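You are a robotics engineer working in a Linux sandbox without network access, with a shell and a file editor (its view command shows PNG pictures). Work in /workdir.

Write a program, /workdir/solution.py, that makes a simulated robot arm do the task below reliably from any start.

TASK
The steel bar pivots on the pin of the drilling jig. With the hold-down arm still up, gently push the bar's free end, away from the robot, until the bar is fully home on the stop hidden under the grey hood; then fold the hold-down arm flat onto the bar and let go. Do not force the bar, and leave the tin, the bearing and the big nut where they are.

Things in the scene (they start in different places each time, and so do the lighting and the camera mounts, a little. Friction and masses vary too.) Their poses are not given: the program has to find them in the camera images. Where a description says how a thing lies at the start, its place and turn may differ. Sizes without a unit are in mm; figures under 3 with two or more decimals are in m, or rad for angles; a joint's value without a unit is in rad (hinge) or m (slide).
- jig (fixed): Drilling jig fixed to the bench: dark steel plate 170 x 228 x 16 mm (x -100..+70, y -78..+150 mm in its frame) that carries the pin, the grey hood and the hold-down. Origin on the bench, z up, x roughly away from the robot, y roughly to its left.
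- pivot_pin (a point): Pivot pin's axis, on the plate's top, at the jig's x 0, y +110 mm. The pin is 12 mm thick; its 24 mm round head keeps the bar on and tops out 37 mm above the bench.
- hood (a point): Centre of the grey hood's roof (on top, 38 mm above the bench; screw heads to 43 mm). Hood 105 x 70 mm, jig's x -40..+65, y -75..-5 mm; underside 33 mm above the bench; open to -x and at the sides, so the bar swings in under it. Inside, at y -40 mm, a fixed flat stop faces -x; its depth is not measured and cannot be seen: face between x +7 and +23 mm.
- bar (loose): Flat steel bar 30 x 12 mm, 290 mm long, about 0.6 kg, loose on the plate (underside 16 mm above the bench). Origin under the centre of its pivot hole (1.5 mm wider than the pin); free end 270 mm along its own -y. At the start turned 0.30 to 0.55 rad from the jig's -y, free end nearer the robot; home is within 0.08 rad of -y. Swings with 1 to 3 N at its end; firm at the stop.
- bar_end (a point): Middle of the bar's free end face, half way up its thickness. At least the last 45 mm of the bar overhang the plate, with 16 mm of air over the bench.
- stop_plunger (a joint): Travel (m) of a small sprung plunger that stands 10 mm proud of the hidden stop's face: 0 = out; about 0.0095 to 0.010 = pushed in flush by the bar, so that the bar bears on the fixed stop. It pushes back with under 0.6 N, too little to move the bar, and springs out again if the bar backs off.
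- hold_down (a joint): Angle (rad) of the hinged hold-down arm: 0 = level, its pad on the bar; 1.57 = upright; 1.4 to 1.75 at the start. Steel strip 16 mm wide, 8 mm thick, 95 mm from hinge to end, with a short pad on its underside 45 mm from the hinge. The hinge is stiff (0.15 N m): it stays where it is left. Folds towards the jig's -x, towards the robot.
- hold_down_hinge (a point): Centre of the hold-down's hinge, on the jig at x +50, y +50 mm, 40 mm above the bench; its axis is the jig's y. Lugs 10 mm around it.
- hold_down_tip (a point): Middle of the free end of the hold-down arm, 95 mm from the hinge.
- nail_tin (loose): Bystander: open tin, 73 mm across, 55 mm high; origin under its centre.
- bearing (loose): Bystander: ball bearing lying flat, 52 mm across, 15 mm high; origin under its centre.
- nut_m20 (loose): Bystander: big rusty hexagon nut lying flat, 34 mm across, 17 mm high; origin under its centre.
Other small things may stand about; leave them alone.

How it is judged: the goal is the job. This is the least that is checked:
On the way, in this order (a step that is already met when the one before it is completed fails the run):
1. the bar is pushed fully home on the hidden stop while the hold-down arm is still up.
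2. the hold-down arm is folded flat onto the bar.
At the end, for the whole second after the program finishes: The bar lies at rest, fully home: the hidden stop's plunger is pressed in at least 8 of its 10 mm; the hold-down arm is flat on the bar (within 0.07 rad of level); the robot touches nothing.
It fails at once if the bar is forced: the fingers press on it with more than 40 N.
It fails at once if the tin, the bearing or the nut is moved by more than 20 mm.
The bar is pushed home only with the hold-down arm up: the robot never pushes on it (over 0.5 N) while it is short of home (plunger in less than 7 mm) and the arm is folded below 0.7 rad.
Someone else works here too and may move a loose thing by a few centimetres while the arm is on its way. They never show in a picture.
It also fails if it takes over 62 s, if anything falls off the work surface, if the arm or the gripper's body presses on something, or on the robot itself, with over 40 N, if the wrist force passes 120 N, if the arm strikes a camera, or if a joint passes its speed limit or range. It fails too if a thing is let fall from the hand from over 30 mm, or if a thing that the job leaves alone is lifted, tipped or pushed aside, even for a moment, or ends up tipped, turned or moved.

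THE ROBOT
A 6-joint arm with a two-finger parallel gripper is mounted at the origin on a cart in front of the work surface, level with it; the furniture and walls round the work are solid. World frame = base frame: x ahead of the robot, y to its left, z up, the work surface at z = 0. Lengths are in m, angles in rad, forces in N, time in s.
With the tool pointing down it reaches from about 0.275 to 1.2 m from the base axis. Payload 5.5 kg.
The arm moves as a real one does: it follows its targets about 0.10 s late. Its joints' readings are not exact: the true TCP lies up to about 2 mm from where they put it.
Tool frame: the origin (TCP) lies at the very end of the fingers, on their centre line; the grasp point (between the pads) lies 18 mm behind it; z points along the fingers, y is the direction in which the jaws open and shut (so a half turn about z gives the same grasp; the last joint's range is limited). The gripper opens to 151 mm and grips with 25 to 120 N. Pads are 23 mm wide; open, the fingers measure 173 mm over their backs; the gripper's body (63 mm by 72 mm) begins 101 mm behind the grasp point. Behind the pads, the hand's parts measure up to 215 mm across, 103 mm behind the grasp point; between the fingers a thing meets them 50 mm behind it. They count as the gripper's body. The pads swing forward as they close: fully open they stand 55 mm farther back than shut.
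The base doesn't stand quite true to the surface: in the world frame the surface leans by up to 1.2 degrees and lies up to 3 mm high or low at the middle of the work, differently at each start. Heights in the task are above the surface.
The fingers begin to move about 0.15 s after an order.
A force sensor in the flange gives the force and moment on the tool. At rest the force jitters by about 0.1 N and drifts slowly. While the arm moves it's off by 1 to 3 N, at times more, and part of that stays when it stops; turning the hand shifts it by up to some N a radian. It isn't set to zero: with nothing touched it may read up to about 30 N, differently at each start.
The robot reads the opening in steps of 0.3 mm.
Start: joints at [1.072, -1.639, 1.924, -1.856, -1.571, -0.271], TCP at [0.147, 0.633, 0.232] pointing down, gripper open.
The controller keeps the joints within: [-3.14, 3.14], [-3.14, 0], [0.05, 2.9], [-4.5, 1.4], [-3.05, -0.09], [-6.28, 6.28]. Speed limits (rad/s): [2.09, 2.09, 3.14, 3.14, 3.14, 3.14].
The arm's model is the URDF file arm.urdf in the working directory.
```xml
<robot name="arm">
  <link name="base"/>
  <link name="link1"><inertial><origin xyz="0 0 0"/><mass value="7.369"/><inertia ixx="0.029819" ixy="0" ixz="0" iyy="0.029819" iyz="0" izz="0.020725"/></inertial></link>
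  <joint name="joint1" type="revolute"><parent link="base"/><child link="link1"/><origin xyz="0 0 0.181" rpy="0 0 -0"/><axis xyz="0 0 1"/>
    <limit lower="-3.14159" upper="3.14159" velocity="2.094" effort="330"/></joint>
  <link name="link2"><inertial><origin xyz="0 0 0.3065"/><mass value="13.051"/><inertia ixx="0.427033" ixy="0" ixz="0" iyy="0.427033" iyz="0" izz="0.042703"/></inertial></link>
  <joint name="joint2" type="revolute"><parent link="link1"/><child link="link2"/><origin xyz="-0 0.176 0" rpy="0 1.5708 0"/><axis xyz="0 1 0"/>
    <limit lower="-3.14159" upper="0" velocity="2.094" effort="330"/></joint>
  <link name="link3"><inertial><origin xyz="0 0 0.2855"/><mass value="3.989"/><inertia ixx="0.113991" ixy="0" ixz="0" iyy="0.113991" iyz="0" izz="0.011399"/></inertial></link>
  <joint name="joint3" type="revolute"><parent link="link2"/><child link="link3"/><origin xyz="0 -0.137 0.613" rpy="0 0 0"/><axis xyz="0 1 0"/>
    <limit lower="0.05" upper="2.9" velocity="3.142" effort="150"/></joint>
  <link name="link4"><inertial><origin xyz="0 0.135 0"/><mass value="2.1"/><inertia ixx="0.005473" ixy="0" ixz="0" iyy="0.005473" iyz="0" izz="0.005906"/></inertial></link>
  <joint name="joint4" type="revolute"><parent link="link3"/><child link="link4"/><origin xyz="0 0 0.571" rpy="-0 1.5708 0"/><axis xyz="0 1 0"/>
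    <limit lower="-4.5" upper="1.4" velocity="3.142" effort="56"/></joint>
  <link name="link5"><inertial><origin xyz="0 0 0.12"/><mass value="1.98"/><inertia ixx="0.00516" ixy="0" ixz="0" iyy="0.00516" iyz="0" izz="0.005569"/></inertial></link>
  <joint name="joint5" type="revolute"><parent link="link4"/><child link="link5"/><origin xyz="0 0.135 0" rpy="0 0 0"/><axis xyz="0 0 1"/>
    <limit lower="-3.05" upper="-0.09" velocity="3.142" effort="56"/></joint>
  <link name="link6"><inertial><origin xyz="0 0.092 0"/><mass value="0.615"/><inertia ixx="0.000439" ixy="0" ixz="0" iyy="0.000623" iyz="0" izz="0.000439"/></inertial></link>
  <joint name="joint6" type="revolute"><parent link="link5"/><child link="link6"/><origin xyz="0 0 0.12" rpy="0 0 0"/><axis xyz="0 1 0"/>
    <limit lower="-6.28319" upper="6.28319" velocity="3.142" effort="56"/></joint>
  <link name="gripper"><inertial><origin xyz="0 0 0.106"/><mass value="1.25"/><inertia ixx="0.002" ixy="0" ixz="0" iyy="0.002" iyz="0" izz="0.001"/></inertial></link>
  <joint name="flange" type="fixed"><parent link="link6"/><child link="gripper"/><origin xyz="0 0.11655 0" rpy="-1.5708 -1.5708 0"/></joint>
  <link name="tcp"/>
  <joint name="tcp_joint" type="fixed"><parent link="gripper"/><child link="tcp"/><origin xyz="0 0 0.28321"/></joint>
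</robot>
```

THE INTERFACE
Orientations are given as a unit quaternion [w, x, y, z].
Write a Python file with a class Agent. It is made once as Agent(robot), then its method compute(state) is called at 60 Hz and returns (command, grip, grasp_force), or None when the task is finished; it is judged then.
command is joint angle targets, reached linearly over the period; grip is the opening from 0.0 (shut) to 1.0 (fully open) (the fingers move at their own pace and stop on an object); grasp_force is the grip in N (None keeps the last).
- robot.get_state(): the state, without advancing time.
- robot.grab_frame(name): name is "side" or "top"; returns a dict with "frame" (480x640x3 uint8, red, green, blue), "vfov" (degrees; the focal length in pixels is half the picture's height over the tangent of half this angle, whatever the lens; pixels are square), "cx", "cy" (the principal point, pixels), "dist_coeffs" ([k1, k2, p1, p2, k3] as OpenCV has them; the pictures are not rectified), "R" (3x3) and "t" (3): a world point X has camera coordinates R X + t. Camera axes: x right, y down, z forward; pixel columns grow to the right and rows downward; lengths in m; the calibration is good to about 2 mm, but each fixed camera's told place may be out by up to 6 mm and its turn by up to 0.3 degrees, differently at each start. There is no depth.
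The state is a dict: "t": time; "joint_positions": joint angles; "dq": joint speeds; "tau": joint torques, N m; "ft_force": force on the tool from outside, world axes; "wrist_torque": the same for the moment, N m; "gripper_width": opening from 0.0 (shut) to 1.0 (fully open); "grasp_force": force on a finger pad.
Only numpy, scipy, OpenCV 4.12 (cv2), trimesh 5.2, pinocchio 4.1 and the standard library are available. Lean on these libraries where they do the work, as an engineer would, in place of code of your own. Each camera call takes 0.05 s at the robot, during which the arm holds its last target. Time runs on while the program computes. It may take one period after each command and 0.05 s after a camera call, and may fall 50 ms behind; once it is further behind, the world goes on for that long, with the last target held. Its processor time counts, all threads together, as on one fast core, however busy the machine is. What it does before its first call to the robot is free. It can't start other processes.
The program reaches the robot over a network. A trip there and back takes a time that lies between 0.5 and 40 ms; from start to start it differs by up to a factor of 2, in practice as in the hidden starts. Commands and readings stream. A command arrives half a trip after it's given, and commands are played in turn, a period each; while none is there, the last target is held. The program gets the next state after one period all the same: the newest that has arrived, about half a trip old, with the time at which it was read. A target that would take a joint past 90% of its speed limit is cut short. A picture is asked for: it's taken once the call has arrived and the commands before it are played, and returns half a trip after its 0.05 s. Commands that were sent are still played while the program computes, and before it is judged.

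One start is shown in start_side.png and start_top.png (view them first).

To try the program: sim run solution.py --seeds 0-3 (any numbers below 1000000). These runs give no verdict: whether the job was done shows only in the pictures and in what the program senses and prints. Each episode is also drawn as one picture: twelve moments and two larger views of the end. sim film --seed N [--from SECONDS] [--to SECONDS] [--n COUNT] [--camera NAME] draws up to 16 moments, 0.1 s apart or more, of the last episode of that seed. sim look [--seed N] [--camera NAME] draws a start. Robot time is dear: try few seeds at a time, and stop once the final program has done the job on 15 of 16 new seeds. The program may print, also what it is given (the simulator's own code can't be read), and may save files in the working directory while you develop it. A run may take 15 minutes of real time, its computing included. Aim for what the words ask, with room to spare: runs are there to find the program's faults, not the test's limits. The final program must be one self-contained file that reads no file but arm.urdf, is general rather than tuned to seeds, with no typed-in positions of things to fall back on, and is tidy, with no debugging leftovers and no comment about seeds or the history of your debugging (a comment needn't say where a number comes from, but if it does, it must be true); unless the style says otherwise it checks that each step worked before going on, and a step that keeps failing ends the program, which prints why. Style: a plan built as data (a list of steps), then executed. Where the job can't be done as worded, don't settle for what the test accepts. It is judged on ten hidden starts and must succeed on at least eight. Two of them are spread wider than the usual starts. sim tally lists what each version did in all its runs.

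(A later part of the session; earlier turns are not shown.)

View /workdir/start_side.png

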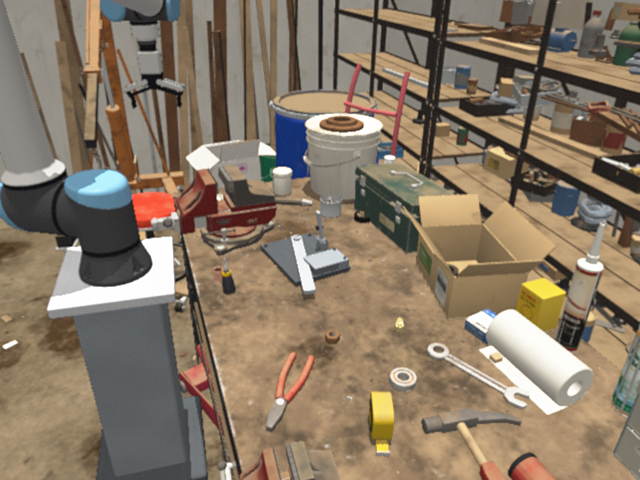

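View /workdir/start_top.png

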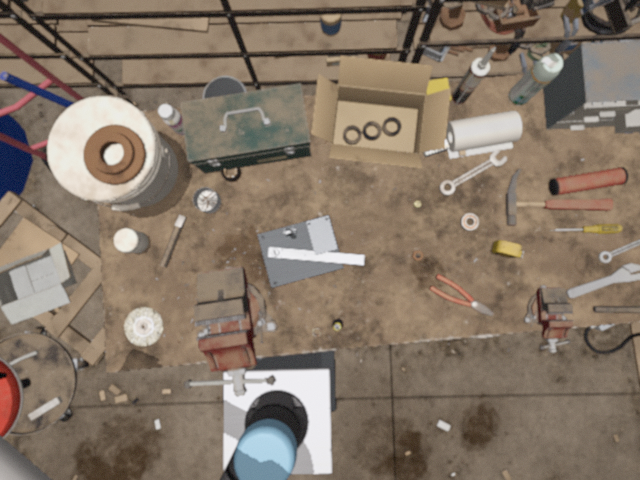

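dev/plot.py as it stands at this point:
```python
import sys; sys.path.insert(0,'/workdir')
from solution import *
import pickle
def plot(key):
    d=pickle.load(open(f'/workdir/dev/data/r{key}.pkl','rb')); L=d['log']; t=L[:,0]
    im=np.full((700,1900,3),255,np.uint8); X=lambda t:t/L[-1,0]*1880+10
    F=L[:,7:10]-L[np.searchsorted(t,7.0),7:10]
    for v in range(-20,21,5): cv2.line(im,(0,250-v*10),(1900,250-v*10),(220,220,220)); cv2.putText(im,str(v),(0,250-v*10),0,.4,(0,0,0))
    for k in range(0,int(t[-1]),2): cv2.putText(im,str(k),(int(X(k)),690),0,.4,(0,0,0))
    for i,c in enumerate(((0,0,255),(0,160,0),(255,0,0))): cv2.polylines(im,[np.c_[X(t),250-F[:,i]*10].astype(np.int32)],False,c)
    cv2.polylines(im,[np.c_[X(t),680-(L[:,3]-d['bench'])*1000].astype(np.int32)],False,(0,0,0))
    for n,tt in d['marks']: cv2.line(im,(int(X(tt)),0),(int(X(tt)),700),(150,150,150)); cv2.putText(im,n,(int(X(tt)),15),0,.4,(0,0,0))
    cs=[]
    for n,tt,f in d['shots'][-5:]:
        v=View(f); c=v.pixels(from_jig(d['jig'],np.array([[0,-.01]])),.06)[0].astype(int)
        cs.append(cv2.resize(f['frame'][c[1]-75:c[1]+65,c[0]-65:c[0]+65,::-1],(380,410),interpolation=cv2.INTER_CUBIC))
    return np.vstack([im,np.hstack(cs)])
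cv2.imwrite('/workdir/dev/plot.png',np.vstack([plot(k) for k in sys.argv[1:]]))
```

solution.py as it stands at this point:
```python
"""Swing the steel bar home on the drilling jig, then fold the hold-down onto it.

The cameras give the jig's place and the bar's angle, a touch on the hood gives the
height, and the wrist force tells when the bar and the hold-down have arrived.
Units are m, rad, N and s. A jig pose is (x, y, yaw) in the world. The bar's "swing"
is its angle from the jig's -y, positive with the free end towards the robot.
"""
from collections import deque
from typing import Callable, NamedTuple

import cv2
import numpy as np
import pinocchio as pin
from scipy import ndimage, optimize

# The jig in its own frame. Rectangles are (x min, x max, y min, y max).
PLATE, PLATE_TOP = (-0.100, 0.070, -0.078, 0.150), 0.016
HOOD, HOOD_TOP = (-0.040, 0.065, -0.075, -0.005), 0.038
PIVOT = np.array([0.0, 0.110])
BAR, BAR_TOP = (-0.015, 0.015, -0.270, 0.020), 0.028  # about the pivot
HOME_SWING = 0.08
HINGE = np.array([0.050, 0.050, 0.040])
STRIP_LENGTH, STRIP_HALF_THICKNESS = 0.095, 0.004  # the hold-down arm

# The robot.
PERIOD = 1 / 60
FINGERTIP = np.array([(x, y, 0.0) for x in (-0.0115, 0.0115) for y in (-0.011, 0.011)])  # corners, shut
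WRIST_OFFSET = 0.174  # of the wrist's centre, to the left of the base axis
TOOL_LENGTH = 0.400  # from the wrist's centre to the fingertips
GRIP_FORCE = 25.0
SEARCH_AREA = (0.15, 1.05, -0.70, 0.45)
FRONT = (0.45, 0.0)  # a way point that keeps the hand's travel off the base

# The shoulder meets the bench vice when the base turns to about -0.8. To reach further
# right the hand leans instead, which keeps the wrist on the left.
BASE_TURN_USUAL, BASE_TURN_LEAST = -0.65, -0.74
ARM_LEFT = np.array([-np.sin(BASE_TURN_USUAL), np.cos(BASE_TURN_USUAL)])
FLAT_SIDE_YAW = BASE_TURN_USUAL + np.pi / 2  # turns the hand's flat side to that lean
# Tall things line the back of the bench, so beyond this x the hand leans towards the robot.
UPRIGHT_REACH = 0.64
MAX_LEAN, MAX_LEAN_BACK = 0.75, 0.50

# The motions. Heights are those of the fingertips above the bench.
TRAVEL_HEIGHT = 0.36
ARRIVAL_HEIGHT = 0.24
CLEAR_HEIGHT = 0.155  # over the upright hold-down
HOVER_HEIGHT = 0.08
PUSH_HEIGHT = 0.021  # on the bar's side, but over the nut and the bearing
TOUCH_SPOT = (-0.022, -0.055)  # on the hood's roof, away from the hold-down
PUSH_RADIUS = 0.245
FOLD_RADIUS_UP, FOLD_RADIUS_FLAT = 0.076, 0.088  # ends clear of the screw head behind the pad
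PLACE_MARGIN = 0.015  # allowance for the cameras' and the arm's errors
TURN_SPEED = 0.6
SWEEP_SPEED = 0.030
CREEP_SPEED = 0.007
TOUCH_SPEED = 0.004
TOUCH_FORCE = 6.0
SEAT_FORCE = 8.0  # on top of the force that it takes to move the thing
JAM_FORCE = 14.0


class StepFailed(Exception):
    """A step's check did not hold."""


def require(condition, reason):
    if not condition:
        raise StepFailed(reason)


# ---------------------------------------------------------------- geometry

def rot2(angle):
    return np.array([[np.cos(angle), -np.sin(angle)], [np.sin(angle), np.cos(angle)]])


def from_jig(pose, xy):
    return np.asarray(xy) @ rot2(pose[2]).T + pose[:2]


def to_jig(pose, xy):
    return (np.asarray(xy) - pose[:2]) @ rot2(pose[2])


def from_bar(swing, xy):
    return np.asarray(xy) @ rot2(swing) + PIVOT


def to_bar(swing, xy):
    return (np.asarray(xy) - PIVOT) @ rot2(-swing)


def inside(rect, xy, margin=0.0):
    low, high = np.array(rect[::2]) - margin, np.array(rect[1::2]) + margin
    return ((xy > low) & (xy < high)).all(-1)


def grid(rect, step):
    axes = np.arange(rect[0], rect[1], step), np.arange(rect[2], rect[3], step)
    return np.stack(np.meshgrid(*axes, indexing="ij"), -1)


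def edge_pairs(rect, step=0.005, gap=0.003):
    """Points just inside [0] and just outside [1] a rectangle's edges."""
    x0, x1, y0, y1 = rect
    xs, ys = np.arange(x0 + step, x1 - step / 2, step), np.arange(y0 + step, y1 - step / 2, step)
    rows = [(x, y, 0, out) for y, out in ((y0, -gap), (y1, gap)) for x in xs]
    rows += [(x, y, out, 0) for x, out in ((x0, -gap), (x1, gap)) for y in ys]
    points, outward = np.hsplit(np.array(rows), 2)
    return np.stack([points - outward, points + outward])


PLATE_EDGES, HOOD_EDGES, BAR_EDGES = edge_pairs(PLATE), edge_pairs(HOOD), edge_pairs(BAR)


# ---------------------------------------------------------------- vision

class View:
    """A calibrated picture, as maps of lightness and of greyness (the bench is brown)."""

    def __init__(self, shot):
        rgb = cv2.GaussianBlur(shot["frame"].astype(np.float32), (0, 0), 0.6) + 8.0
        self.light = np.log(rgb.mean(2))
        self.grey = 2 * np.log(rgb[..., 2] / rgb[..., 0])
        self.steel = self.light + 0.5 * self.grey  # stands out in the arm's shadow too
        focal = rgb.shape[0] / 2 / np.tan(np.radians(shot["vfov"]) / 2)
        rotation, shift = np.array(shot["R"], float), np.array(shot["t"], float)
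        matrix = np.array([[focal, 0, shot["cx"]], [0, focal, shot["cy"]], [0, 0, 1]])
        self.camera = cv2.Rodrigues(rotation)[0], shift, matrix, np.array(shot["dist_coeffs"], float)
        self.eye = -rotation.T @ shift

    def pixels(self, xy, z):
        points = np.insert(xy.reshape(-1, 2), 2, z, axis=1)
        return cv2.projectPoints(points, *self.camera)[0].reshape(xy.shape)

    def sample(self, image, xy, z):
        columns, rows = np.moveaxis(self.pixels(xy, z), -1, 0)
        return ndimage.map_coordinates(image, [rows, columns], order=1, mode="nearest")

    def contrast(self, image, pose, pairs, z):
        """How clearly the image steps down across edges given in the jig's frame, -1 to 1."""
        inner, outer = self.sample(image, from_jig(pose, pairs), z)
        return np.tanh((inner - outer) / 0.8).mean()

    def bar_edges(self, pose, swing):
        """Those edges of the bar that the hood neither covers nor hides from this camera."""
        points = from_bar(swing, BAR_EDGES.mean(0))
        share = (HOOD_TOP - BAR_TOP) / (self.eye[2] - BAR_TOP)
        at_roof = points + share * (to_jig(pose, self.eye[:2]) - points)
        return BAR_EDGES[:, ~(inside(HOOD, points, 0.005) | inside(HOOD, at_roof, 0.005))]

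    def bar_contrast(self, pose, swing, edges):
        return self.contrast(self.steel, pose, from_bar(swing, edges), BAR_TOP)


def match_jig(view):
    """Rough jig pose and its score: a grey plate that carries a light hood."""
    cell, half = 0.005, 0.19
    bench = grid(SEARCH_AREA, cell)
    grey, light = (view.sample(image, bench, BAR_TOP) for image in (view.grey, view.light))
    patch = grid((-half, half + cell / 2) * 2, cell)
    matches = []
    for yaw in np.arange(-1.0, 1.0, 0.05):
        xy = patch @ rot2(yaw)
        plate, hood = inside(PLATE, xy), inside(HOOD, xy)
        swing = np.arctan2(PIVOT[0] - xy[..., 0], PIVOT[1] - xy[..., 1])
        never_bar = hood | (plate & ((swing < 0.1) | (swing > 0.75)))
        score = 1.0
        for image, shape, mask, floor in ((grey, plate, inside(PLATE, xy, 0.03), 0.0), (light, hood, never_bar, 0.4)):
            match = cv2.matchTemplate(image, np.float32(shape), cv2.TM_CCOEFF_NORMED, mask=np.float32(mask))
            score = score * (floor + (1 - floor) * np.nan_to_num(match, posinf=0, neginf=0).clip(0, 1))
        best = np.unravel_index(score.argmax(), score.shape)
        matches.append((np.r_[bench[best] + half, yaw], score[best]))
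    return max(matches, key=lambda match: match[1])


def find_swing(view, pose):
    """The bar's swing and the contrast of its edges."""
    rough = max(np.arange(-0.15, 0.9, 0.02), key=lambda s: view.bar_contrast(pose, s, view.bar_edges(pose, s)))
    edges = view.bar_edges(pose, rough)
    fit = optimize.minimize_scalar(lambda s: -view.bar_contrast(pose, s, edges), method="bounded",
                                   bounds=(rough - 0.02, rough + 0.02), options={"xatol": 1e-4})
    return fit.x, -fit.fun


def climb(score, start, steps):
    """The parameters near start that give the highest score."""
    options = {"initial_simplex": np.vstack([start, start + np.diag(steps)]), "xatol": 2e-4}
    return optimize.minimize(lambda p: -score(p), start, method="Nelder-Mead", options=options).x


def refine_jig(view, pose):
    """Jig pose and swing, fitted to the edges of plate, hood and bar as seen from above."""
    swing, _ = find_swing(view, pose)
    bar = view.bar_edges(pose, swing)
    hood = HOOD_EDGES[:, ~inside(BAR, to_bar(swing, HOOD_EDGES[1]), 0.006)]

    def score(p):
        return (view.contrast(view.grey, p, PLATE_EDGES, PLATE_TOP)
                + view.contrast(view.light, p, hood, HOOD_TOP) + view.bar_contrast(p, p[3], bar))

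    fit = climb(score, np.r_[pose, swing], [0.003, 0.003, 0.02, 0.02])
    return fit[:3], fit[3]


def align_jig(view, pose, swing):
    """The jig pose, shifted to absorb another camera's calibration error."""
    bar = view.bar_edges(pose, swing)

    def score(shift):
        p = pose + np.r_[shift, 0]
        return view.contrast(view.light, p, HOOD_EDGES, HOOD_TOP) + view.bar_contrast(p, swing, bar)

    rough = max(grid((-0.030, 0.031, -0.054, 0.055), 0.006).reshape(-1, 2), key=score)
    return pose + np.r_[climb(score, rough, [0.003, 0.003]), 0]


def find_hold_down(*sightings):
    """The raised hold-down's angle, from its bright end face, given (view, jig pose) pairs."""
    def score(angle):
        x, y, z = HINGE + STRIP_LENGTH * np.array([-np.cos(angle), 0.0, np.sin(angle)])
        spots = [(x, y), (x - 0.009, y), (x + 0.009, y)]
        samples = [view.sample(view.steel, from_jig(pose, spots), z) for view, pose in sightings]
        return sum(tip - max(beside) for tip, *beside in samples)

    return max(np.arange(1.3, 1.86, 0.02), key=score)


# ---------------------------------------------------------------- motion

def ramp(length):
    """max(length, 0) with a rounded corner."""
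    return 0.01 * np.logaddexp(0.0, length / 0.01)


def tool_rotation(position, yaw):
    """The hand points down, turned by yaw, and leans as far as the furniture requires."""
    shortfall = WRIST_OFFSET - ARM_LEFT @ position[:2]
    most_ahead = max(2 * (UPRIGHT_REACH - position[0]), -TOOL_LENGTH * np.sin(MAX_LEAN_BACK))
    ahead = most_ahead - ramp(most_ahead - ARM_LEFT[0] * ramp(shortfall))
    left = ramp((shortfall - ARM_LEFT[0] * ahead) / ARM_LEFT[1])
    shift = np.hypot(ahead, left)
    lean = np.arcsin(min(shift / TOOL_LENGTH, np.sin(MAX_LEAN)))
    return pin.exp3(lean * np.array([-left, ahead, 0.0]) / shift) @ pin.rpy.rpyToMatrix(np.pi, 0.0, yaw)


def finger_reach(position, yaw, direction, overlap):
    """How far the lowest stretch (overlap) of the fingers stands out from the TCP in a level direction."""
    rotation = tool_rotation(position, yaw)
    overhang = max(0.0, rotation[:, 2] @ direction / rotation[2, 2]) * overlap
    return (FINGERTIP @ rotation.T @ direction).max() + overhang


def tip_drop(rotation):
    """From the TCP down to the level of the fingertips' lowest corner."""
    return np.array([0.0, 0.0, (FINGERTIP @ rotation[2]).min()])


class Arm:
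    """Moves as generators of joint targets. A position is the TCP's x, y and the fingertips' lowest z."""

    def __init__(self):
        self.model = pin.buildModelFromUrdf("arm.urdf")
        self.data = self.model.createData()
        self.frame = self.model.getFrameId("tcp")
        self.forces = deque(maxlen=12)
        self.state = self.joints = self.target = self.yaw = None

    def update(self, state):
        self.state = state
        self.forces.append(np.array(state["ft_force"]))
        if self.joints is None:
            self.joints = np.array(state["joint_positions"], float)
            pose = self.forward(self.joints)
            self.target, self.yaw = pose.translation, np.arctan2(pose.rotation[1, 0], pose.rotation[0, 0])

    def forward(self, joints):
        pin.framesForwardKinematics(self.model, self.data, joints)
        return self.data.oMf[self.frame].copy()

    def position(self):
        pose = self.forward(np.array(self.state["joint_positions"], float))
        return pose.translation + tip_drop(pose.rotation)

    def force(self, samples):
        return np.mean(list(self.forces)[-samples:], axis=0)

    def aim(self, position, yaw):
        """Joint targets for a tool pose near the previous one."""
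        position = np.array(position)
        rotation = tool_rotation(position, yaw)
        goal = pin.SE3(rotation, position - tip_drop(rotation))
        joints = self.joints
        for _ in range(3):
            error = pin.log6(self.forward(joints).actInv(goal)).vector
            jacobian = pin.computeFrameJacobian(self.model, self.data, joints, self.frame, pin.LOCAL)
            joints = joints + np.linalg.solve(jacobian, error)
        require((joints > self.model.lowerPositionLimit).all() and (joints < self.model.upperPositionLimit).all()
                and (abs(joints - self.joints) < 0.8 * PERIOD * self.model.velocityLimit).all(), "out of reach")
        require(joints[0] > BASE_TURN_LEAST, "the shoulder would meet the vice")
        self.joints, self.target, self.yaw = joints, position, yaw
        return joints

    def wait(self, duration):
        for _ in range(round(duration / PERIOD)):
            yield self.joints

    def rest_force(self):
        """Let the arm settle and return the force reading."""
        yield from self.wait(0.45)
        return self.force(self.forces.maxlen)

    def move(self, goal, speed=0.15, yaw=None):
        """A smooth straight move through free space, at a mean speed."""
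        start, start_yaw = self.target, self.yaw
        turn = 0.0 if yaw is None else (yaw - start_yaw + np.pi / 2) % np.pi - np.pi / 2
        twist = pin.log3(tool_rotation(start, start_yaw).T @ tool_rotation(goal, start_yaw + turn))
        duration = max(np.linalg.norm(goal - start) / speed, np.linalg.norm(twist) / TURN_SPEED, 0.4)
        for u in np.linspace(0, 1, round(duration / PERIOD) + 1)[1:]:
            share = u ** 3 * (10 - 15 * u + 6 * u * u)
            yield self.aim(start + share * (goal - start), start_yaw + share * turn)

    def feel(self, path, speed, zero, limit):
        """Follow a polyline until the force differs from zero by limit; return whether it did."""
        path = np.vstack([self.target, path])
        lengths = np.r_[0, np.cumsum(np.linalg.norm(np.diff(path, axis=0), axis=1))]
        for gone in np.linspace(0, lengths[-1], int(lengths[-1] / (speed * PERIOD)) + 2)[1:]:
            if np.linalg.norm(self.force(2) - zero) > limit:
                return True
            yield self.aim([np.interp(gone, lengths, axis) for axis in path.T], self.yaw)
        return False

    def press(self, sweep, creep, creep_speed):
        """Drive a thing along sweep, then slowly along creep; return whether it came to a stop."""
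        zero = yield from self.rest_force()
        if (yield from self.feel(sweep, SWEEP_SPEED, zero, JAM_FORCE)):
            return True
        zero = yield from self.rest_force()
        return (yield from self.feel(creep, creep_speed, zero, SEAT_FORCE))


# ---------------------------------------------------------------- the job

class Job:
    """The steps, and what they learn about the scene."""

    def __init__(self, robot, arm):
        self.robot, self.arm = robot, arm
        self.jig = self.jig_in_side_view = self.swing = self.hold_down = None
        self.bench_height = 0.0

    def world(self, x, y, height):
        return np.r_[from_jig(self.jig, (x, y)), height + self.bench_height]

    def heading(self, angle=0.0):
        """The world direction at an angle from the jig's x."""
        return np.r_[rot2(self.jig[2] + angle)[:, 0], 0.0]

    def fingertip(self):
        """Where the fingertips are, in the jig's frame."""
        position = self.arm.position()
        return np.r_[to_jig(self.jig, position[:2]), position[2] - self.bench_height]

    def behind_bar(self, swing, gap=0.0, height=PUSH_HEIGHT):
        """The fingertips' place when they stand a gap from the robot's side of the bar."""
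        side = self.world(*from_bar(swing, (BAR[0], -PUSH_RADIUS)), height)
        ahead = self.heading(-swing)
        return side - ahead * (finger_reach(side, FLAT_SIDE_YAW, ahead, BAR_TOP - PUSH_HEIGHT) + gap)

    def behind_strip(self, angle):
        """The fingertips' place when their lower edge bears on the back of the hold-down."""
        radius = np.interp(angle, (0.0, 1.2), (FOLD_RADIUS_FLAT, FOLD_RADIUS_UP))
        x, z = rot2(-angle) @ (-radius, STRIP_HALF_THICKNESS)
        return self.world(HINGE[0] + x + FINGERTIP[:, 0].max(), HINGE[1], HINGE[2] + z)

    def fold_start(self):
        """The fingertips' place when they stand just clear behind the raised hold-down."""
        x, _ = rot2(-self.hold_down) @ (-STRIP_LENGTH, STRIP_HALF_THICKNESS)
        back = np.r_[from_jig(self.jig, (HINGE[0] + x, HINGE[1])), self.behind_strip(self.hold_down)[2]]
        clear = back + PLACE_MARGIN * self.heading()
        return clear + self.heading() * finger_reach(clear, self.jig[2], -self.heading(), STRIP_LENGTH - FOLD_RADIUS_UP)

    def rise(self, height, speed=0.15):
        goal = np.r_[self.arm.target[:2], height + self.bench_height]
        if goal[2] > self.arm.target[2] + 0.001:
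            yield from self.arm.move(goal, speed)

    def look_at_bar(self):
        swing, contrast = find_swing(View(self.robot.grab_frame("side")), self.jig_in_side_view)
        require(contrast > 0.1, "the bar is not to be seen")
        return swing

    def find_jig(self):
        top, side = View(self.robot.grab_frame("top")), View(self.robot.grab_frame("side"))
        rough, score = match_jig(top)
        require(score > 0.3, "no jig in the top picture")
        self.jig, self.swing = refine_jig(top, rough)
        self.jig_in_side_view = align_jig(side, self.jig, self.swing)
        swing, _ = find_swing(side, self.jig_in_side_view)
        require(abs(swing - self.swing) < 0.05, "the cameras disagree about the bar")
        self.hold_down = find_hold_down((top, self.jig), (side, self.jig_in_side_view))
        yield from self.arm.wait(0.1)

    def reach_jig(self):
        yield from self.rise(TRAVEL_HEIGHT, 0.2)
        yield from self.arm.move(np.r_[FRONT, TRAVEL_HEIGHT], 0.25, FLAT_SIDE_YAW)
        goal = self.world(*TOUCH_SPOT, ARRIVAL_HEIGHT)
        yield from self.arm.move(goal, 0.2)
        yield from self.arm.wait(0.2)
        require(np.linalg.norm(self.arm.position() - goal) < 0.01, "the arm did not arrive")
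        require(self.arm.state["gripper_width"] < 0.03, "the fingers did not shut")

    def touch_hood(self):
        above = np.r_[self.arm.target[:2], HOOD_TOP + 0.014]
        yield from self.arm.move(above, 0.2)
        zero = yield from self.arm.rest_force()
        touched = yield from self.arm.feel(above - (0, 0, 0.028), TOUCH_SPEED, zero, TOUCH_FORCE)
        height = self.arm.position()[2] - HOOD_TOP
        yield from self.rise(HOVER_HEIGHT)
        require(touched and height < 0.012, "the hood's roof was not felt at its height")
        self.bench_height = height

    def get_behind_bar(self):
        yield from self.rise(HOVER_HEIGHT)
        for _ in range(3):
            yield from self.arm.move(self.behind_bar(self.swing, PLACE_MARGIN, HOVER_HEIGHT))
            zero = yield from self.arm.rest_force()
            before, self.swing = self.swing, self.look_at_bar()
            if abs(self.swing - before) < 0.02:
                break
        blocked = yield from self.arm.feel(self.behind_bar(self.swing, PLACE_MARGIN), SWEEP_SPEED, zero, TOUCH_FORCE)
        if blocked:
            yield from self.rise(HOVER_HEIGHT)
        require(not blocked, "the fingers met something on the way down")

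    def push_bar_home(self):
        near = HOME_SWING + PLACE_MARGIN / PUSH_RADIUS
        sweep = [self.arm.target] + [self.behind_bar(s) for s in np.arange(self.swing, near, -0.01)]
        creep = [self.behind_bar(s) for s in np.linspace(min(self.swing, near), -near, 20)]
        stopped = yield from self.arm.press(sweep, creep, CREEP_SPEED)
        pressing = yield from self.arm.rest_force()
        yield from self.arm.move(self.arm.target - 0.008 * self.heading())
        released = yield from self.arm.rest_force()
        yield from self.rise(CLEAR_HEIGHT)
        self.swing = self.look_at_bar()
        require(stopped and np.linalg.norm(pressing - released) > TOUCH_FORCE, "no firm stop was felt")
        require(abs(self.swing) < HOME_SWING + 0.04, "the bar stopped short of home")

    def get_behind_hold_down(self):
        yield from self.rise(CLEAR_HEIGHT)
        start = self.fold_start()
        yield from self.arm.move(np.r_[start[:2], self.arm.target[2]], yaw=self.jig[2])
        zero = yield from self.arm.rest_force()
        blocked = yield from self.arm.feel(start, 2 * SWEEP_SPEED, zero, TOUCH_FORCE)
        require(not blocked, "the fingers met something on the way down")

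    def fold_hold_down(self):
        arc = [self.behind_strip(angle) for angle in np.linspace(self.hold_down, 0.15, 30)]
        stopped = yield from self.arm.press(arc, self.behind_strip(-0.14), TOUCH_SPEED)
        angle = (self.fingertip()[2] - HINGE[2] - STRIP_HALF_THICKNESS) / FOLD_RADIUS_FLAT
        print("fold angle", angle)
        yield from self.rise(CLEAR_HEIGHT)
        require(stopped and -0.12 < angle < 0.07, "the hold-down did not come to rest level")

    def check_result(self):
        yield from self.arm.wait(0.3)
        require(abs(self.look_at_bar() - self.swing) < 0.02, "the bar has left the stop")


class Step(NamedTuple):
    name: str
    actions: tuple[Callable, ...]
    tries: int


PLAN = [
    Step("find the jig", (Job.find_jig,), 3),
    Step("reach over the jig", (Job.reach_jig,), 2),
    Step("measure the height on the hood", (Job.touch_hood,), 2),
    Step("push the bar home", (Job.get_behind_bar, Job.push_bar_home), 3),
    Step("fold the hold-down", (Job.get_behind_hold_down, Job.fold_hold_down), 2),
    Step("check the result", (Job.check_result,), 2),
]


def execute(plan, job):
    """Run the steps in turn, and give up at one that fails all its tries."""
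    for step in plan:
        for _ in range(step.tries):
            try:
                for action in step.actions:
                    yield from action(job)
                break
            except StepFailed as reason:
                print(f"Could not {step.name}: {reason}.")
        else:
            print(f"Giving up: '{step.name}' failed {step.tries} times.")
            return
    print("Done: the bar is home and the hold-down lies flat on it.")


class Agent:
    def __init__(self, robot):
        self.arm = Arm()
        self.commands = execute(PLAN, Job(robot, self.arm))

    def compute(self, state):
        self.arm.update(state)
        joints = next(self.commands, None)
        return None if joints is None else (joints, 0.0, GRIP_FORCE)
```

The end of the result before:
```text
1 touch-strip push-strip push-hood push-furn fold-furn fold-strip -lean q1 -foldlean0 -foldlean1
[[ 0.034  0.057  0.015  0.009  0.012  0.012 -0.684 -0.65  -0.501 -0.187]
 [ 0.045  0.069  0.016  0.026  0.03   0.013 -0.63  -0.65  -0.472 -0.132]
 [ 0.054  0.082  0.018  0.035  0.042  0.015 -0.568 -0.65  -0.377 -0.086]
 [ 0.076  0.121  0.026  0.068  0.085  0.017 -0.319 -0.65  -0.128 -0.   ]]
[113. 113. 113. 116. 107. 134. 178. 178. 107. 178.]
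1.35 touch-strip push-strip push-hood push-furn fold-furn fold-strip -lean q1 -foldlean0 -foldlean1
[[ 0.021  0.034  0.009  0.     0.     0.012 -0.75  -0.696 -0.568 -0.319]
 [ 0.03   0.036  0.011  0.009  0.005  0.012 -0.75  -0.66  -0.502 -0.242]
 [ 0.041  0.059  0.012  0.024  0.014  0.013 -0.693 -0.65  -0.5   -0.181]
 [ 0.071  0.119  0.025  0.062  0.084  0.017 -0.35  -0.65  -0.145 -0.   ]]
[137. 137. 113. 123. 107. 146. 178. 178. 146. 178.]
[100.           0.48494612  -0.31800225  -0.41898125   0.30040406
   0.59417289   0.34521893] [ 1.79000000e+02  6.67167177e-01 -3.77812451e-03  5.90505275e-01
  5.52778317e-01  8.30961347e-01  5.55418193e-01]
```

```bash
cd /workdir; python3 - <<'E'
s=open('solution.py').read()
a='''        blocked = yield from self.arm.feel(start, 2 * SWEEP_SPEED, zero, TOUCH_FORCE)
'''
assert a in s
s=s.replace(a,a+'''        if blocked:
            self.hold_down += 0.12  # stand further back on the next try
            yield from self.rise(CLEAR_HEIGHT)
''')
open('solution.py','w').write(s)
E
cat solution.py dev/logger.py > dev/logged.py; time sim run dev/logged.py --seeds 107,178,116,151
```

```text
seed 107: ran (41.64 s, 0.41 s of it while the program computed)
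  peaks (forces smoothed over 0.04 s; joint_speed as a share of its limit): {'wrist_N': 15.03, 'joint_speed': 0.57}
  printed:
      0.7 find_jig swing 0.498 bench 0.0000 tip [-0.4958  0.8847  0.232 ]
      6.1 reach_jig swing 0.498 bench 0.0000 tip [-0.022 -0.055  0.24 ]
      12.0 touch_hood swing 0.498 bench -0.0017 tip [-0.0218 -0.0552  0.0735]
      15.4 get_behind_bar swing 0.497 bench -0.0017 tip [-0.1546 -0.0848  0.0245]
      27.4 push_bar_home swing 0.002 bench -0.0017 tip [-0.0354 -0.1357  0.1521]
      30.5 get_behind_hold_down swing 0.002 bench -0.0017 tip [0.0693 0.05   0.1226]
    fold angle -0.011461536388205136
      39.8 fold_hold_down swing 0.002 bench -0.0017 tip [-0.0245  0.0497  0.1509]
      40.1 check_result swing 0.002 bench -0.0017 tip [-0.025  0.05   0.155]
    Done: the bar is home and the hold-down lies flat on it.
    key 36190 jig [ 0.642 -0.252 -0.001] side [-0.0078  0.0001  0.    ]
seed 178: ran (39.64 s, 0.25 s of it while the program computed)
  peaks (forces smoothed over 0.04 s; joint_speed as a share of its limit): {'wrist_N': 13.4, 'joint_speed': 0.57}
  printed:
      0.5 find_jig swing 0.326 bench 0.0000 tip [-0.2281  0.98    0.232 ]
      6.0 reach_jig swing 0.326 bench 0.0000 tip [-0.022 -0.055  0.24 ]
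      11.4 touch_hood swing 0.326 bench 0.0002 tip [-0.0218 -0.0552  0.073 ]
      14.6 get_behind_bar swing 0.329 bench 0.0002 tip [-0.1232 -0.1068  0.0243]
      25.4 push_bar_home swing 0.026 bench 0.0002 tip [-0.037  -0.1358  0.1526]
      28.1 get_behind_hold_down swing 0.026 bench 0.0002 tip [0.07   0.05   0.1225]
    fold angle -0.027890771917810836
      37.8 fold_hold_down swing 0.026 bench 0.0002 tip [-0.0248  0.0496  0.1517]
      38.1 check_result swing 0.026 bench 0.0002 tip [-0.0252  0.05    0.155 ]
    Done: the bar is home and the hold-down lies flat on it.
    key 65931 jig [ 0.533 -0.296  0.165] side [0.0064 0.0039 0.    ]
seed 116: ran (42.02 s, 0.34 s of it while the program computed)
  peaks (forces smoothed over 0.04 s; joint_speed as a share of its limit): {'wrist_N': 14.56, 'joint_speed': 0.57}
  printed:
      0.6 find_jig swing 0.510 bench 0.0000 tip [-0.0444  0.8716  0.232 ]
      5.6 reach_jig swing 0.510 bench 0.0000 tip [-0.0221 -0.055   0.24  ]
      10.7 touch_hood swing 0.510 bench 0.0016 tip [-0.0218 -0.0553  0.0719]
      14.5 get_behind_bar swing 0.506 bench 0.0016 tip [-0.159  -0.082   0.0243]
      27.5 push_bar_home swing -0.017 bench 0.0016 tip [-0.0289 -0.1361  0.1527]
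      30.2 get_behind_hold_down swing -0.017 bench 0.0016 tip [0.1001 0.05   0.1211]
    fold angle 0.0037927562670864155
      40.2 fold_hold_down swing -0.017 bench 0.0016 tip [-0.0245  0.0495  0.1516]
      40.5 check_result swing -0.017 bench 0.0016 tip [-0.0249  0.05    0.155 ]
    Done: the bar is home and the hold-down lies flat on it.
    key 71701 jig [ 0.666 -0.068  0.586] side [0.0046 0.0031 0.    ]
seed 151: ran (31.94 s, 0.34 s of it while the program computed)
  peaks (forces smoothed over 0.04 s; joint_speed as a share of its limit): {'wrist_N': 57.56, 'joint_speed': 0.57}
  printed:
      0.6 find_jig swing 0.318 bench 0.0000 tip [-0.176   0.8409  0.232 ]
      5.5 reach_jig swing 0.318 bench 0.0000 tip [-0.0221 -0.055   0.24  ]
      11.6 touch_hood swing 0.318 bench -0.0026 tip [-0.0218 -0.0553  0.0754]
      14.9 get_behind_bar swing 0.317 bench -0.0026 tip [-0.1201 -0.1084  0.0243]
      26.0 push_bar_home swing 0.025 bench -0.0026 tip [-0.0323 -0.1359  0.1526]
    Could not fold the hold-down: the fingers met something on the way down.
    Could not fold the hold-down: the fingers met something on the way down.
    Giving up: 'fold the hold-down' failed 2 times.
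    key 63851 jig [ 0.661 -0.055  0.435] side [-0.0111 -0.0176  0.    ]
seed 107 drawn, picture: /workdir/pics/film_20_107.png
seed 116 drawn, picture: /workdir/pics/film_20_116.png
seed 151 drawn, picture: /workdir/pics/film_20_151.png
seed 178 drawn, picture: /workdir/pics/film_20_178.png
4 run

real	2m36.783s
user	0m0.063s
sys	0m0.009s
```

```bash
cd /workdir; python3 dev/plot.py 63851 ; sim film --seed 151 --from 26 --to 32 --n 12; python3 - <<'E'
import sys; sys.path.insert(0,'/workdir')
from solution import *
import pickle
np.set_printoptions(precision=4,suppress=True,linewidth=150)
d=pickle.load(open('dev/data/r63851.pkl','rb')); L=d['log']; S=d['shots']
print(find_hold_down((View(S[0][2]),d['jig'])),find_hold_down((View(S[1][2]),d['side'])),find_hold_down((View(S[0][2]),d['jig']),(View(S[1][2]),d['side'])))
m=L[:,0]>27.2; print(np.c_[L[m,0],to_jig(d['jig'],L[m,1:3]),L[m,3],L[m,6],L[m,7:10]-L[m][0,7:10]][::4])
E
```

View /workdir/dev/plot.png

```text
picture: /workdir/pics/part_1_151.png
1.3 1.6200000000000003 1.3
[[27.2167  0.0509  0.0349  0.1524  0.1524  0.      0.      0.    ]
 [27.2833  0.0542  0.0418  0.1524  0.1524  0.1939 -0.6732  0.0127]
 [27.35    0.0565  0.0464  0.1524  0.1524  0.8188 -0.9044  0.7702]
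 [27.4167  0.0577  0.0489  0.1524  0.1524  0.2895 -1.8086  0.8334]
 [27.4833  0.0582  0.0498  0.1524  0.1524  0.4313 -1.3908  0.7157]
 [27.55    0.0583  0.05    0.1524  0.1524  0.6352 -1.9892  0.6648]
 [27.6167  0.0583  0.05    0.1524  0.1524  0.4907 -1.8146  0.8345]
 [27.6833  0.0583  0.05    0.1524  0.1524  0.4717 -1.8582  0.7774]
 [27.75    0.0583  0.05    0.1524  0.1524  0.5717 -1.8784  0.6198]
 [27.8167  0.0583  0.05    0.1524  0.1524  0.382  -1.8185  0.5502]
 [27.8833  0.0583  0.05    0.1524  0.1504  0.4886 -2.0754  0.636 ]
 [27.95    0.0583  0.05    0.1522  0.1465  0.6703 -1.629   2.0149]
 [28.0167  0.0585  0.0498  0.15    0.1425  0.1547 -1.0739  1.6661]
 [28.0833  0.0584  0.0499  0.1462  0.1385  0.7764 -1.5068  0.6486]
 [28.15    0.0583  0.05    0.1422  0.1345  0.712  -1.959   1.4068]
 [28.2167  0.0583  0.05    0.1382  0.1306  1.1252 -1.8111  1.2453]
 [28.2833  0.0583  0.05    0.1342  0.1266  0.7981 -1.5568  0.4845]
 [28.35    0.0583  0.05    0.1302  0.1226 -0.9992 -0.1409  7.9585]
 [28.4167  0.0604  0.0493  0.1288  0.1237 -7.6411 14.9426 50.6198]
 [28.4833  0.0623  0.049   0.1286  0.1289 -7.5011 19.6212 56.7671]
 [28.55    0.0619  0.0493  0.1295  0.1375 -1.7038 11.7633 28.1946]
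 [28.6167  0.0593  0.0499  0.1319  0.1462 -0.4031 -1.8648 -2.0038]
 [28.6833  0.0582  0.0502  0.1384  0.1514  0.3292 -1.6956  0.223 ]
 [28.75    0.0584  0.05    0.1462  0.1524  0.09   -1.8502  1.4978]
 [28.8167  0.0586  0.0498  0.151   0.1524  0.6128 -1.9873  2.1155]
 [28.8833  0.0587  0.0497  0.1525  0.1524  0.645  -1.275   1.0208]
 [28.95    0.0594  0.0498  0.1527  0.1524  0.5619 -1.6445  0.7503]
 [29.0167  0.0617  0.0498  0.1526  0.1524  0.3277 -2.411   1.004 ]
 [29.0833  0.0649  0.0499  0.1525  0.1524  0.4913 -1.6523  0.3794]
 [29.15    0.0678  0.05    0.1524  0.1524  0.0671 -1.3596  0.2244]
 [29.2167  0.0695  0.0501  0.1523  0.1524  0.6262 -1.5883  0.996 ]
 [29.2833  0.0701  0.0501  0.1523  0.1524  0.4411 -1.5589  1.1404]
 [29.35    0.0703  0.0501  0.1523  0.1524  0.5105 -1.6262  1.2124]
 [29.4167  0.0704  0.05    0.1524  0.1524  0.3848 -1.594   0.7429]
 [29.4833  0.0704  0.05    0.1524  0.1524  0.431  -1.7193  0.922 ]
 [29.55    0.0704  0.05    0.1524  0.1524  0.3726 -1.6174  0.9763]
 [29.6167  0.0704  0.05    0.1524  0.1514  0.2973 -1.8403  0.8145]
 [29.6833  0.0704  0.05    0.1523  0.1475  0.2279 -1.5441  1.6412]
 [29.75    0.0706  0.0499  0.1508  0.1436  0.6347 -0.9366  1.6684]
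 [29.8167  0.0705  0.0499  0.1473  0.1397  0.6643 -0.8448  0.7464]
 [29.8833  0.0705  0.05    0.1433  0.1357  0.505  -1.6345  0.746 ]
 [29.95    0.0704  0.05    0.1393  0.1318  1.6961 -1.4807  1.0828]
 [30.0167  0.0704  0.05    0.1354  0.1279  0.3009 -1.7361  1.2218]
 [30.0833  0.0704  0.05    0.1315  0.1239  0.4753 -1.1751  2.1108]
 [30.15    0.072   0.0495  0.1294  0.125  -3.3711 10.259  37.9991]
 [30.2167  0.0737  0.0492  0.129   0.1299 -3.3416 15.683  43.5801]
 [30.2833  0.0734  0.0494  0.1299  0.1382  0.5217  8.9838 20.3284]
 [30.35    0.0711  0.05    0.1324  0.1464  0.4438 -2.4045 -1.6434]
 [30.4167  0.0703  0.0502  0.139   0.1514  0.3917 -2.077   0.1658]
 [30.4833  0.0705  0.05    0.1464  0.1524  1.1018 -1.8322  1.2585]]
```

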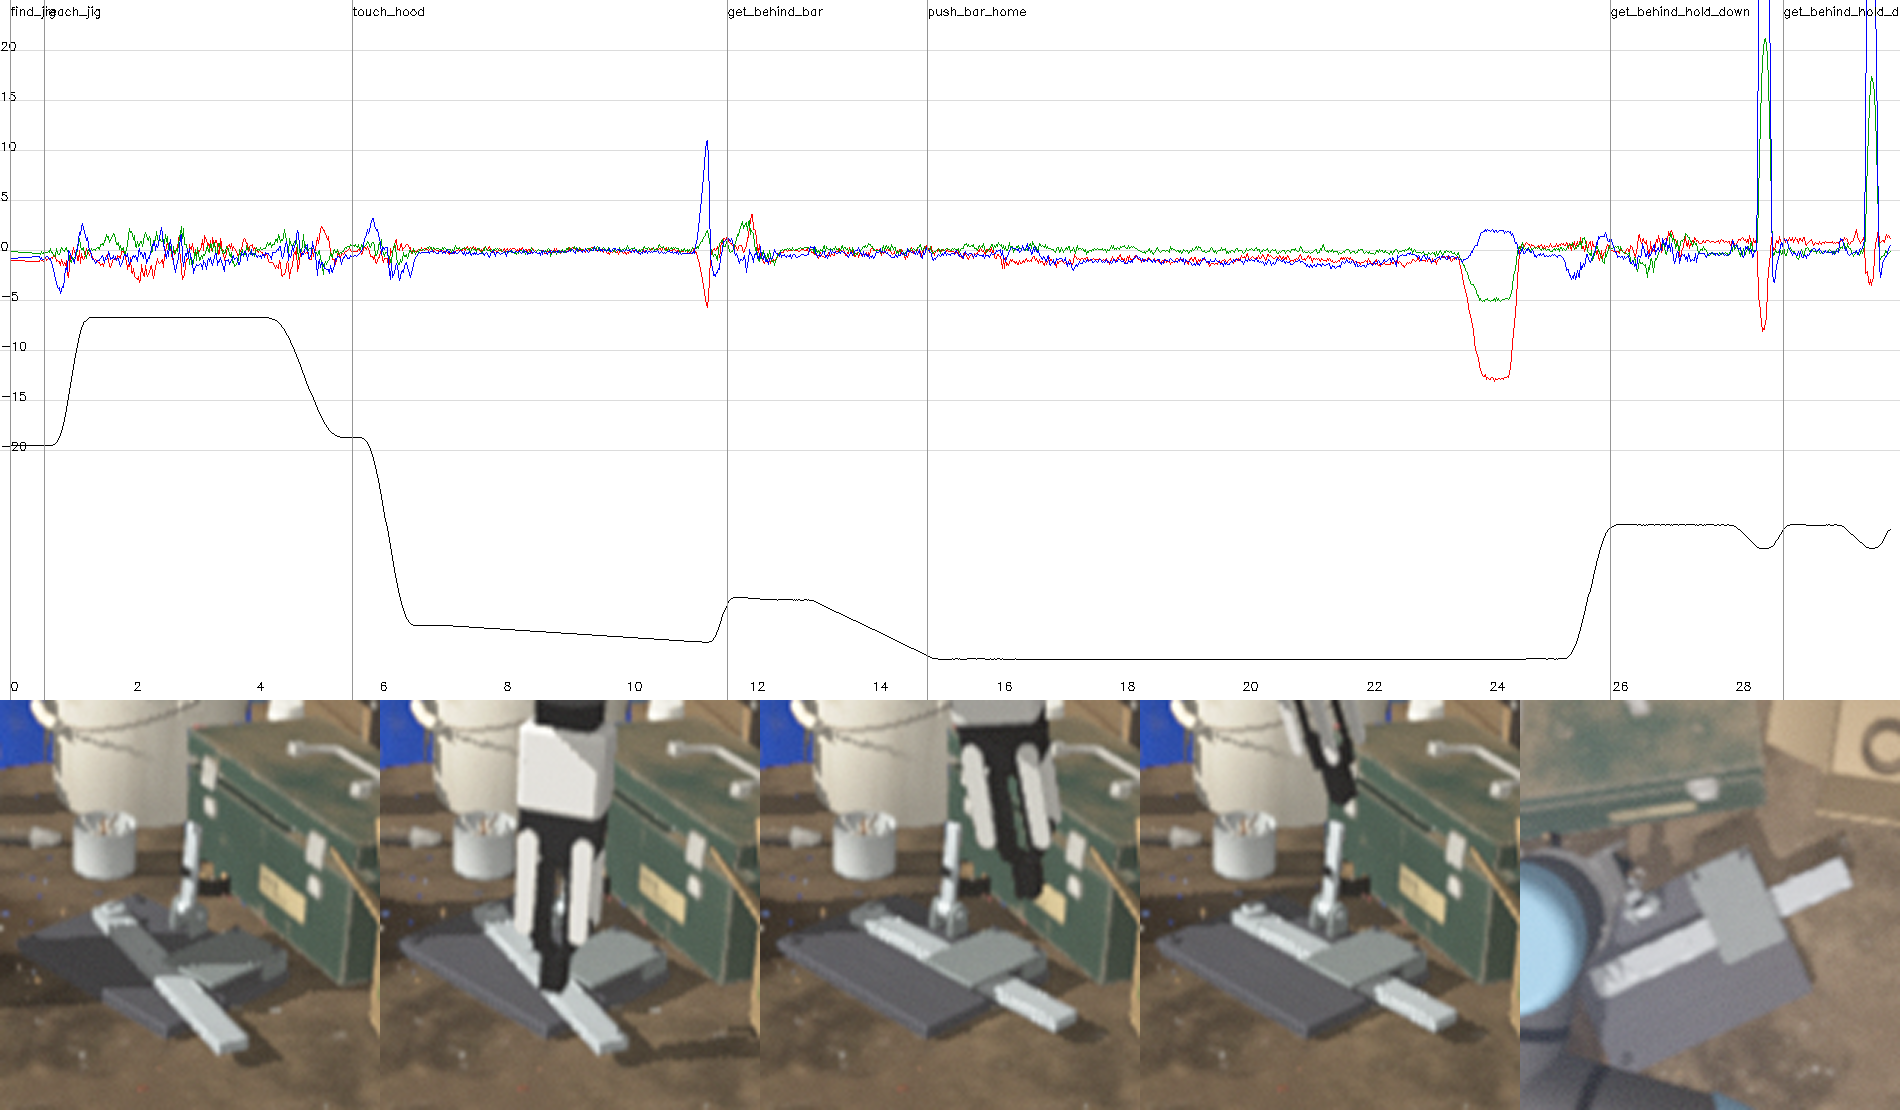

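```bash
cd /workdir; cat > dev/resid.py <<'E'
import sys; sys.path.insert(0,'/workdir')
from solution import *
import pickle,glob
np.set_printoptions(precision=1,suppress=True,linewidth=150)
for f in sorted(glob.glob('dev/data/r*.pkl')):
    d=pickle.load(open(f,'rb')); L=d['log']; S=d['shots']; M=d['marks']
    t0=[t for n,t in M if n=='push_bar_home'][0]; t1=[t for n,t in M if n=='get_behind_hold_down'][0]
    m=(L[:,0]>t0)&(L[:,0]<t1)&(L[:,3]-d['bench']<.023); X=to_jig(d['jig'],L[m,1:3]); i=X[:,0].argmax()
    j=Job(None,None); j.jig=d['jig']; sw=find_swing(View(S[-2][2]),d['side']); st=find_swing(View(S[-1][2]),d['jig'])
    e=X[i]-to_jig(j.jig,j.behind_bar(sw[0])[:2])
    print(f,'x resid %.1f'%(e[0]*1e3),'side-top in jig',(d['side']-d['jig'])[:2]@rot2(j.jig[2])*1e3,'bench %.1f'%(d['bench']*1e3),'swing side %.3f (%.2f) top %.3f (%.2f)'%(*sw,*st))
E
python3 dev/resid.py
```

```text
dev/data/r10618.pkl x resid 3.4 side-top in jig [ -5.8 -23.9] bench -3.3 swing side 0.020 (0.29) top 0.022 (0.24)
dev/data/r36190.pkl x resid 2.3 side-top in jig [-7.8  0.1] bench -1.7 swing side 0.002 (0.47) top 0.001 (0.16)
dev/data/r40957.pkl x resid 0.1 side-top in jig [-6.4  0. ] bench 2.0 swing side -0.030 (0.33) top -0.026 (0.24)
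dev/data/r63851.pkl x resid 9.9 side-top in jig [-17.5 -11.3] bench -2.6 swing side 0.024 (0.23) top 0.003 (0.39)
dev/data/r65931.pkl x resid 8.6 side-top in jig [7.  2.8] bench 0.2 swing side 0.027 (0.44) top 0.027 (0.26)
dev/data/r71701.pkl x resid 2.1 side-top in jig [5.5 0.1] bench 1.6 swing side -0.016 (0.24) top 0.004 (0.27)
dev/data/r94502.pkl x resid -3.5 side-top in jig [-2.7  3. ] bench -3.4 swing side -0.020 (0.31) top -0.014 (0.29)
```

```bash
cd /workdir; python3 - <<'E'
s=open('solution.py').read()
def rep(a,b):
    global s
    assert s.count(a)==1,a
    s=s.replace(a,b)
def between(a,b,new):
    global s
    i=s.index(a); j=s.index(b,i); s=s[:i]+new+s[j:]
between("def find_hold_down","\n\n# ---",'''def find_hold_down(view, pose):
    """The raised hold-down's angle, from its bright end face."""
    def score(angle):
        x, y, z = HINGE + STRIP_LENGTH * np.array([-np.cos(angle), 0.0, np.sin(angle)])
        tip, *beside = view.sample(view.steel, from_jig(pose, [(x, y), (x - 0.009, y), (x + 0.009, y)]), z)
        return tip - max(beside)

    return max(np.linspace(*STRIP_RAISED, 19), key=score)
''')
rep("# the hold-down arm\n","# the hold-down arm\nSTRIP_RAISED = (1.40, 1.75)\n")
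rep("        self.hold_down = find_hold_down((top, self.jig), (side, self.jig_in_side_view))\n",
"        # The larger angle is the safe one: the fingers then come down further behind it.\n        self.hold_down = max(find_hold_down(top, self.jig), find_hold_down(side, self.jig_in_side_view))\n")
rep("self.hold_down += 0.12  #","self.hold_down = max(self.hold_down + 0.08, STRIP_RAISED[1])  #")
rep('''        zero = yield from self.arm.rest_force()
        blocked = yield from self.arm.feel(start, 2 * SWEEP_SPEED, zero, TOUCH_FORCE)
''','''        blocked = yield from self.arm.lower(start, HINGE[2] + STRIP_LENGTH + self.bench_height)
''')
rep('''        start = self.fold_start()
''','''        self.arm.opening = FOLD_OPENING
        start = self.fold_start()
''')
rep('''            zero = yield from self.arm.rest_force()
            before''','''            yield from self.arm.wait(0.2)
            before''')
rep('''self.arm.feel(self.behind_bar(self.swing, PLACE_MARGIN), SWEEP_SPEED, zero, TOUCH_FORCE)''','''self.arm.lower(self.behind_bar(self.swing, PLACE_MARGIN), BAR_TOP + self.bench_height)''')
rep('''    def press(self''','''    def lower(self, goal, top):
        """Come down beside a thing whose top is at a given z; return whether the way was blocked."""
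        yield from self.move(np.r_[goal[:2], top + 0.008], 0.08)
        zero = yield from self.rest_force()
        return (yield from self.feel(goal, LOWER_SPEED, zero, TOUCH_FORCE))

    def press(self''')
rep("CREEP_SPEED = 0.007\n","LOWER_SPEED = 0.010\nCREEP_SPEED = 0.007\n")
rep("GRIP_FORCE = 25.0\n","GRIP_FORCE = 25.0\nFOLD_OPENING = 0.04  # widens the fingertips, with a gap too narrow for the hold-down\n")
rep("        self.state = self.joints = self.target = self.yaw = None\n","        self.state = self.joints = self.target = self.yaw = None\n        self.opening = 0.0\n")
rep("(joints, 0.0, GRIP_FORCE)","(joints, self.arm.opening, GRIP_FORCE)")
rep("abs(self.look_at_bar() - self.swing) < 0.02","self.look_at_bar() < self.swing + 0.025")
rep("Job.fold_hold_down), 2)","Job.fold_hold_down), 3)")
rep("require(score > 0.3,","require(score > 0.25,")
open('solution.py','w').write(s)
E
cat solution.py dev/logger.py > dev/logged.py; time sim run dev/logged.py --seeds 151,113,164,156
```

```text
seed 151: ran (43.31 s, 0.34 s of it while the program computed)
  peaks (forces smoothed over 0.04 s; joint_speed as a share of its limit): {'wrist_N': 13.17, 'joint_speed': 0.57}
  printed:
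      0.6 find_jig swing 0.318 bench 0.0000 tip [-0.176   0.8409  0.232 ]
      5.5 reach_jig swing 0.318 bench 0.0000 tip [-0.0221 -0.055   0.24  ]
      11.6 touch_hood swing 0.318 bench -0.0026 tip [-0.0218 -0.0553  0.0754]
      15.2 get_behind_bar swing 0.318 bench -0.0026 tip [-0.1201 -0.1084  0.0221]
      26.2 push_bar_home swing 0.025 bench -0.0026 tip [-0.0324 -0.1359  0.1526]
      31.4 get_behind_hold_down swing 0.025 bench -0.0026 tip [0.0903 0.05   0.1169]
    fold angle -0.016396871142148238
      41.5 fold_hold_down swing 0.025 bench -0.0026 tip [-0.0246  0.0496  0.1515]
      41.8 check_result swing 0.025 bench -0.0026 tip [-0.0251  0.05    0.155 ]
    Done: the bar is home and the hold-down lies flat on it.
    key 63851 jig [ 0.661 -0.055  0.435] side [-0.0111 -0.0176  0.    ]
seed 113: ran (42.28 s, 0.33 s of it while the program computed)
  peaks (forces smoothed over 0.04 s; joint_speed as a share of its limit): {'wrist_N': 13.81, 'joint_speed': 0.57}
  printed:
      0.5 find_jig swing 0.399 bench 0.0000 tip [-0.5223  0.8797  0.232 ]
      6.1 reach_jig swing 0.399 bench 0.0000 tip [-0.022 -0.055  0.24 ]
      11.6 touch_hood swing 0.399 bench -0.0002 tip [-0.0217 -0.0552  0.0733]
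      15.2 get_behind_bar swing 0.397 bench -0.0002 tip [-0.1342 -0.0994  0.0221]
      25.5 push_bar_home swing 0.005 bench -0.0002 tip [-0.0413 -0.1349  0.1526]
      31.0 get_behind_hold_down swing 0.005 bench -0.0002 tip [0.0753 0.05   0.1172]
    fold angle -0.008647902172785424
      40.5 fold_hold_down swing 0.005 bench -0.0002 tip [-0.0244  0.0497  0.1515]
      40.8 check_result swing 0.005 bench -0.0002 tip [-0.025  0.05   0.155]
    Done: the bar is home and the hold-down lies flat on it.
    key 19178 jig [ 0.558 -0.303 -0.122] side [-0.0093 -0.0023  0.    ]
seed 164: ran (39.98 s, 0.28 s of it while the program computed)
  peaks (forces smoothed over 0.04 s; joint_speed as a share of its limit): {'wrist_N': 16.46, 'joint_speed': 0.57}
  printed:
      0.5 find_jig swing 0.343 bench 0.0000 tip [-0.4099  0.795   0.232 ]
      5.5 reach_jig swing 0.343 bench 0.0000 tip [-0.022  -0.055   0.2399]
      10.9 touch_hood swing 0.343 bench 0.0004 tip [-0.0218 -0.0551  0.0717]
      14.4 get_behind_bar swing 0.345 bench 0.0004 tip [-0.1241 -0.1057  0.0222]
      23.6 push_bar_home swing 0.047 bench 0.0004 tip [-0.0458 -0.1343  0.152 ]
      29.1 get_behind_hold_down swing 0.047 bench 0.0004 tip [0.0643 0.05   0.1168]
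    fold angle -0.007846030088940964
      38.1 fold_hold_down swing 0.047 bench 0.0004 tip [-0.0244  0.0497  0.1508]
      38.4 check_result swing 0.047 bench 0.0004 tip [-0.025  0.05   0.155]
    Done: the bar is home and the hold-down lies flat on it.
    key 94087 jig [ 0.486 -0.195 -0.087] side [0.0076 0.0079 0.    ]
seed 156: ran (41.97 s, 0.41 s of it while the program computed)
  peaks (forces smoothed over 0.04 s; joint_speed as a share of its limit): {'wrist_N': 15.17, 'joint_speed': 0.57}
  printed:
      0.6 find_jig swing 0.449 bench 0.0000 tip [-0.6914  0.6937  0.232 ]
      6.0 reach_jig swing 0.449 bench 0.0000 tip [-0.022  -0.055   0.2399]
      11.3 touch_hood swing 0.449 bench 0.0004 tip [-0.0217 -0.0551  0.0728]
      14.9 get_behind_bar swing 0.455 bench 0.0004 tip [-0.146  -0.0913  0.0221]
      24.8 push_bar_home swing 0.028 bench 0.0004 tip [-0.0446 -0.134   0.1525]
      30.8 get_behind_hold_down swing 0.028 bench 0.0004 tip [0.068 0.05  0.117]
    fold angle -0.01648200250785093
      40.2 fold_hold_down swing 0.028 bench 0.0004 tip [-0.0244  0.0498  0.1515]
      40.5 check_result swing 0.028 bench 0.0004 tip [-0.0251  0.05    0.155 ]
    Done: the bar is home and the hold-down lies flat on it.
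    key 20799 jig [ 0.52  -0.272 -0.393] side [-0.0053 -0.0046  0.    ]
seed 113 drawn, picture: /workdir/pics/film_24_113.png
seed 151 drawn, picture: /workdir/pics/film_24_151.png
seed 156 drawn, picture: /workdir/pics/film_24_156.png
seed 164 drawn, picture: /workdir/pics/film_24_164.png
4 run

real	3m7.915s
user	0m0.069s
sys	0m0.032s
```

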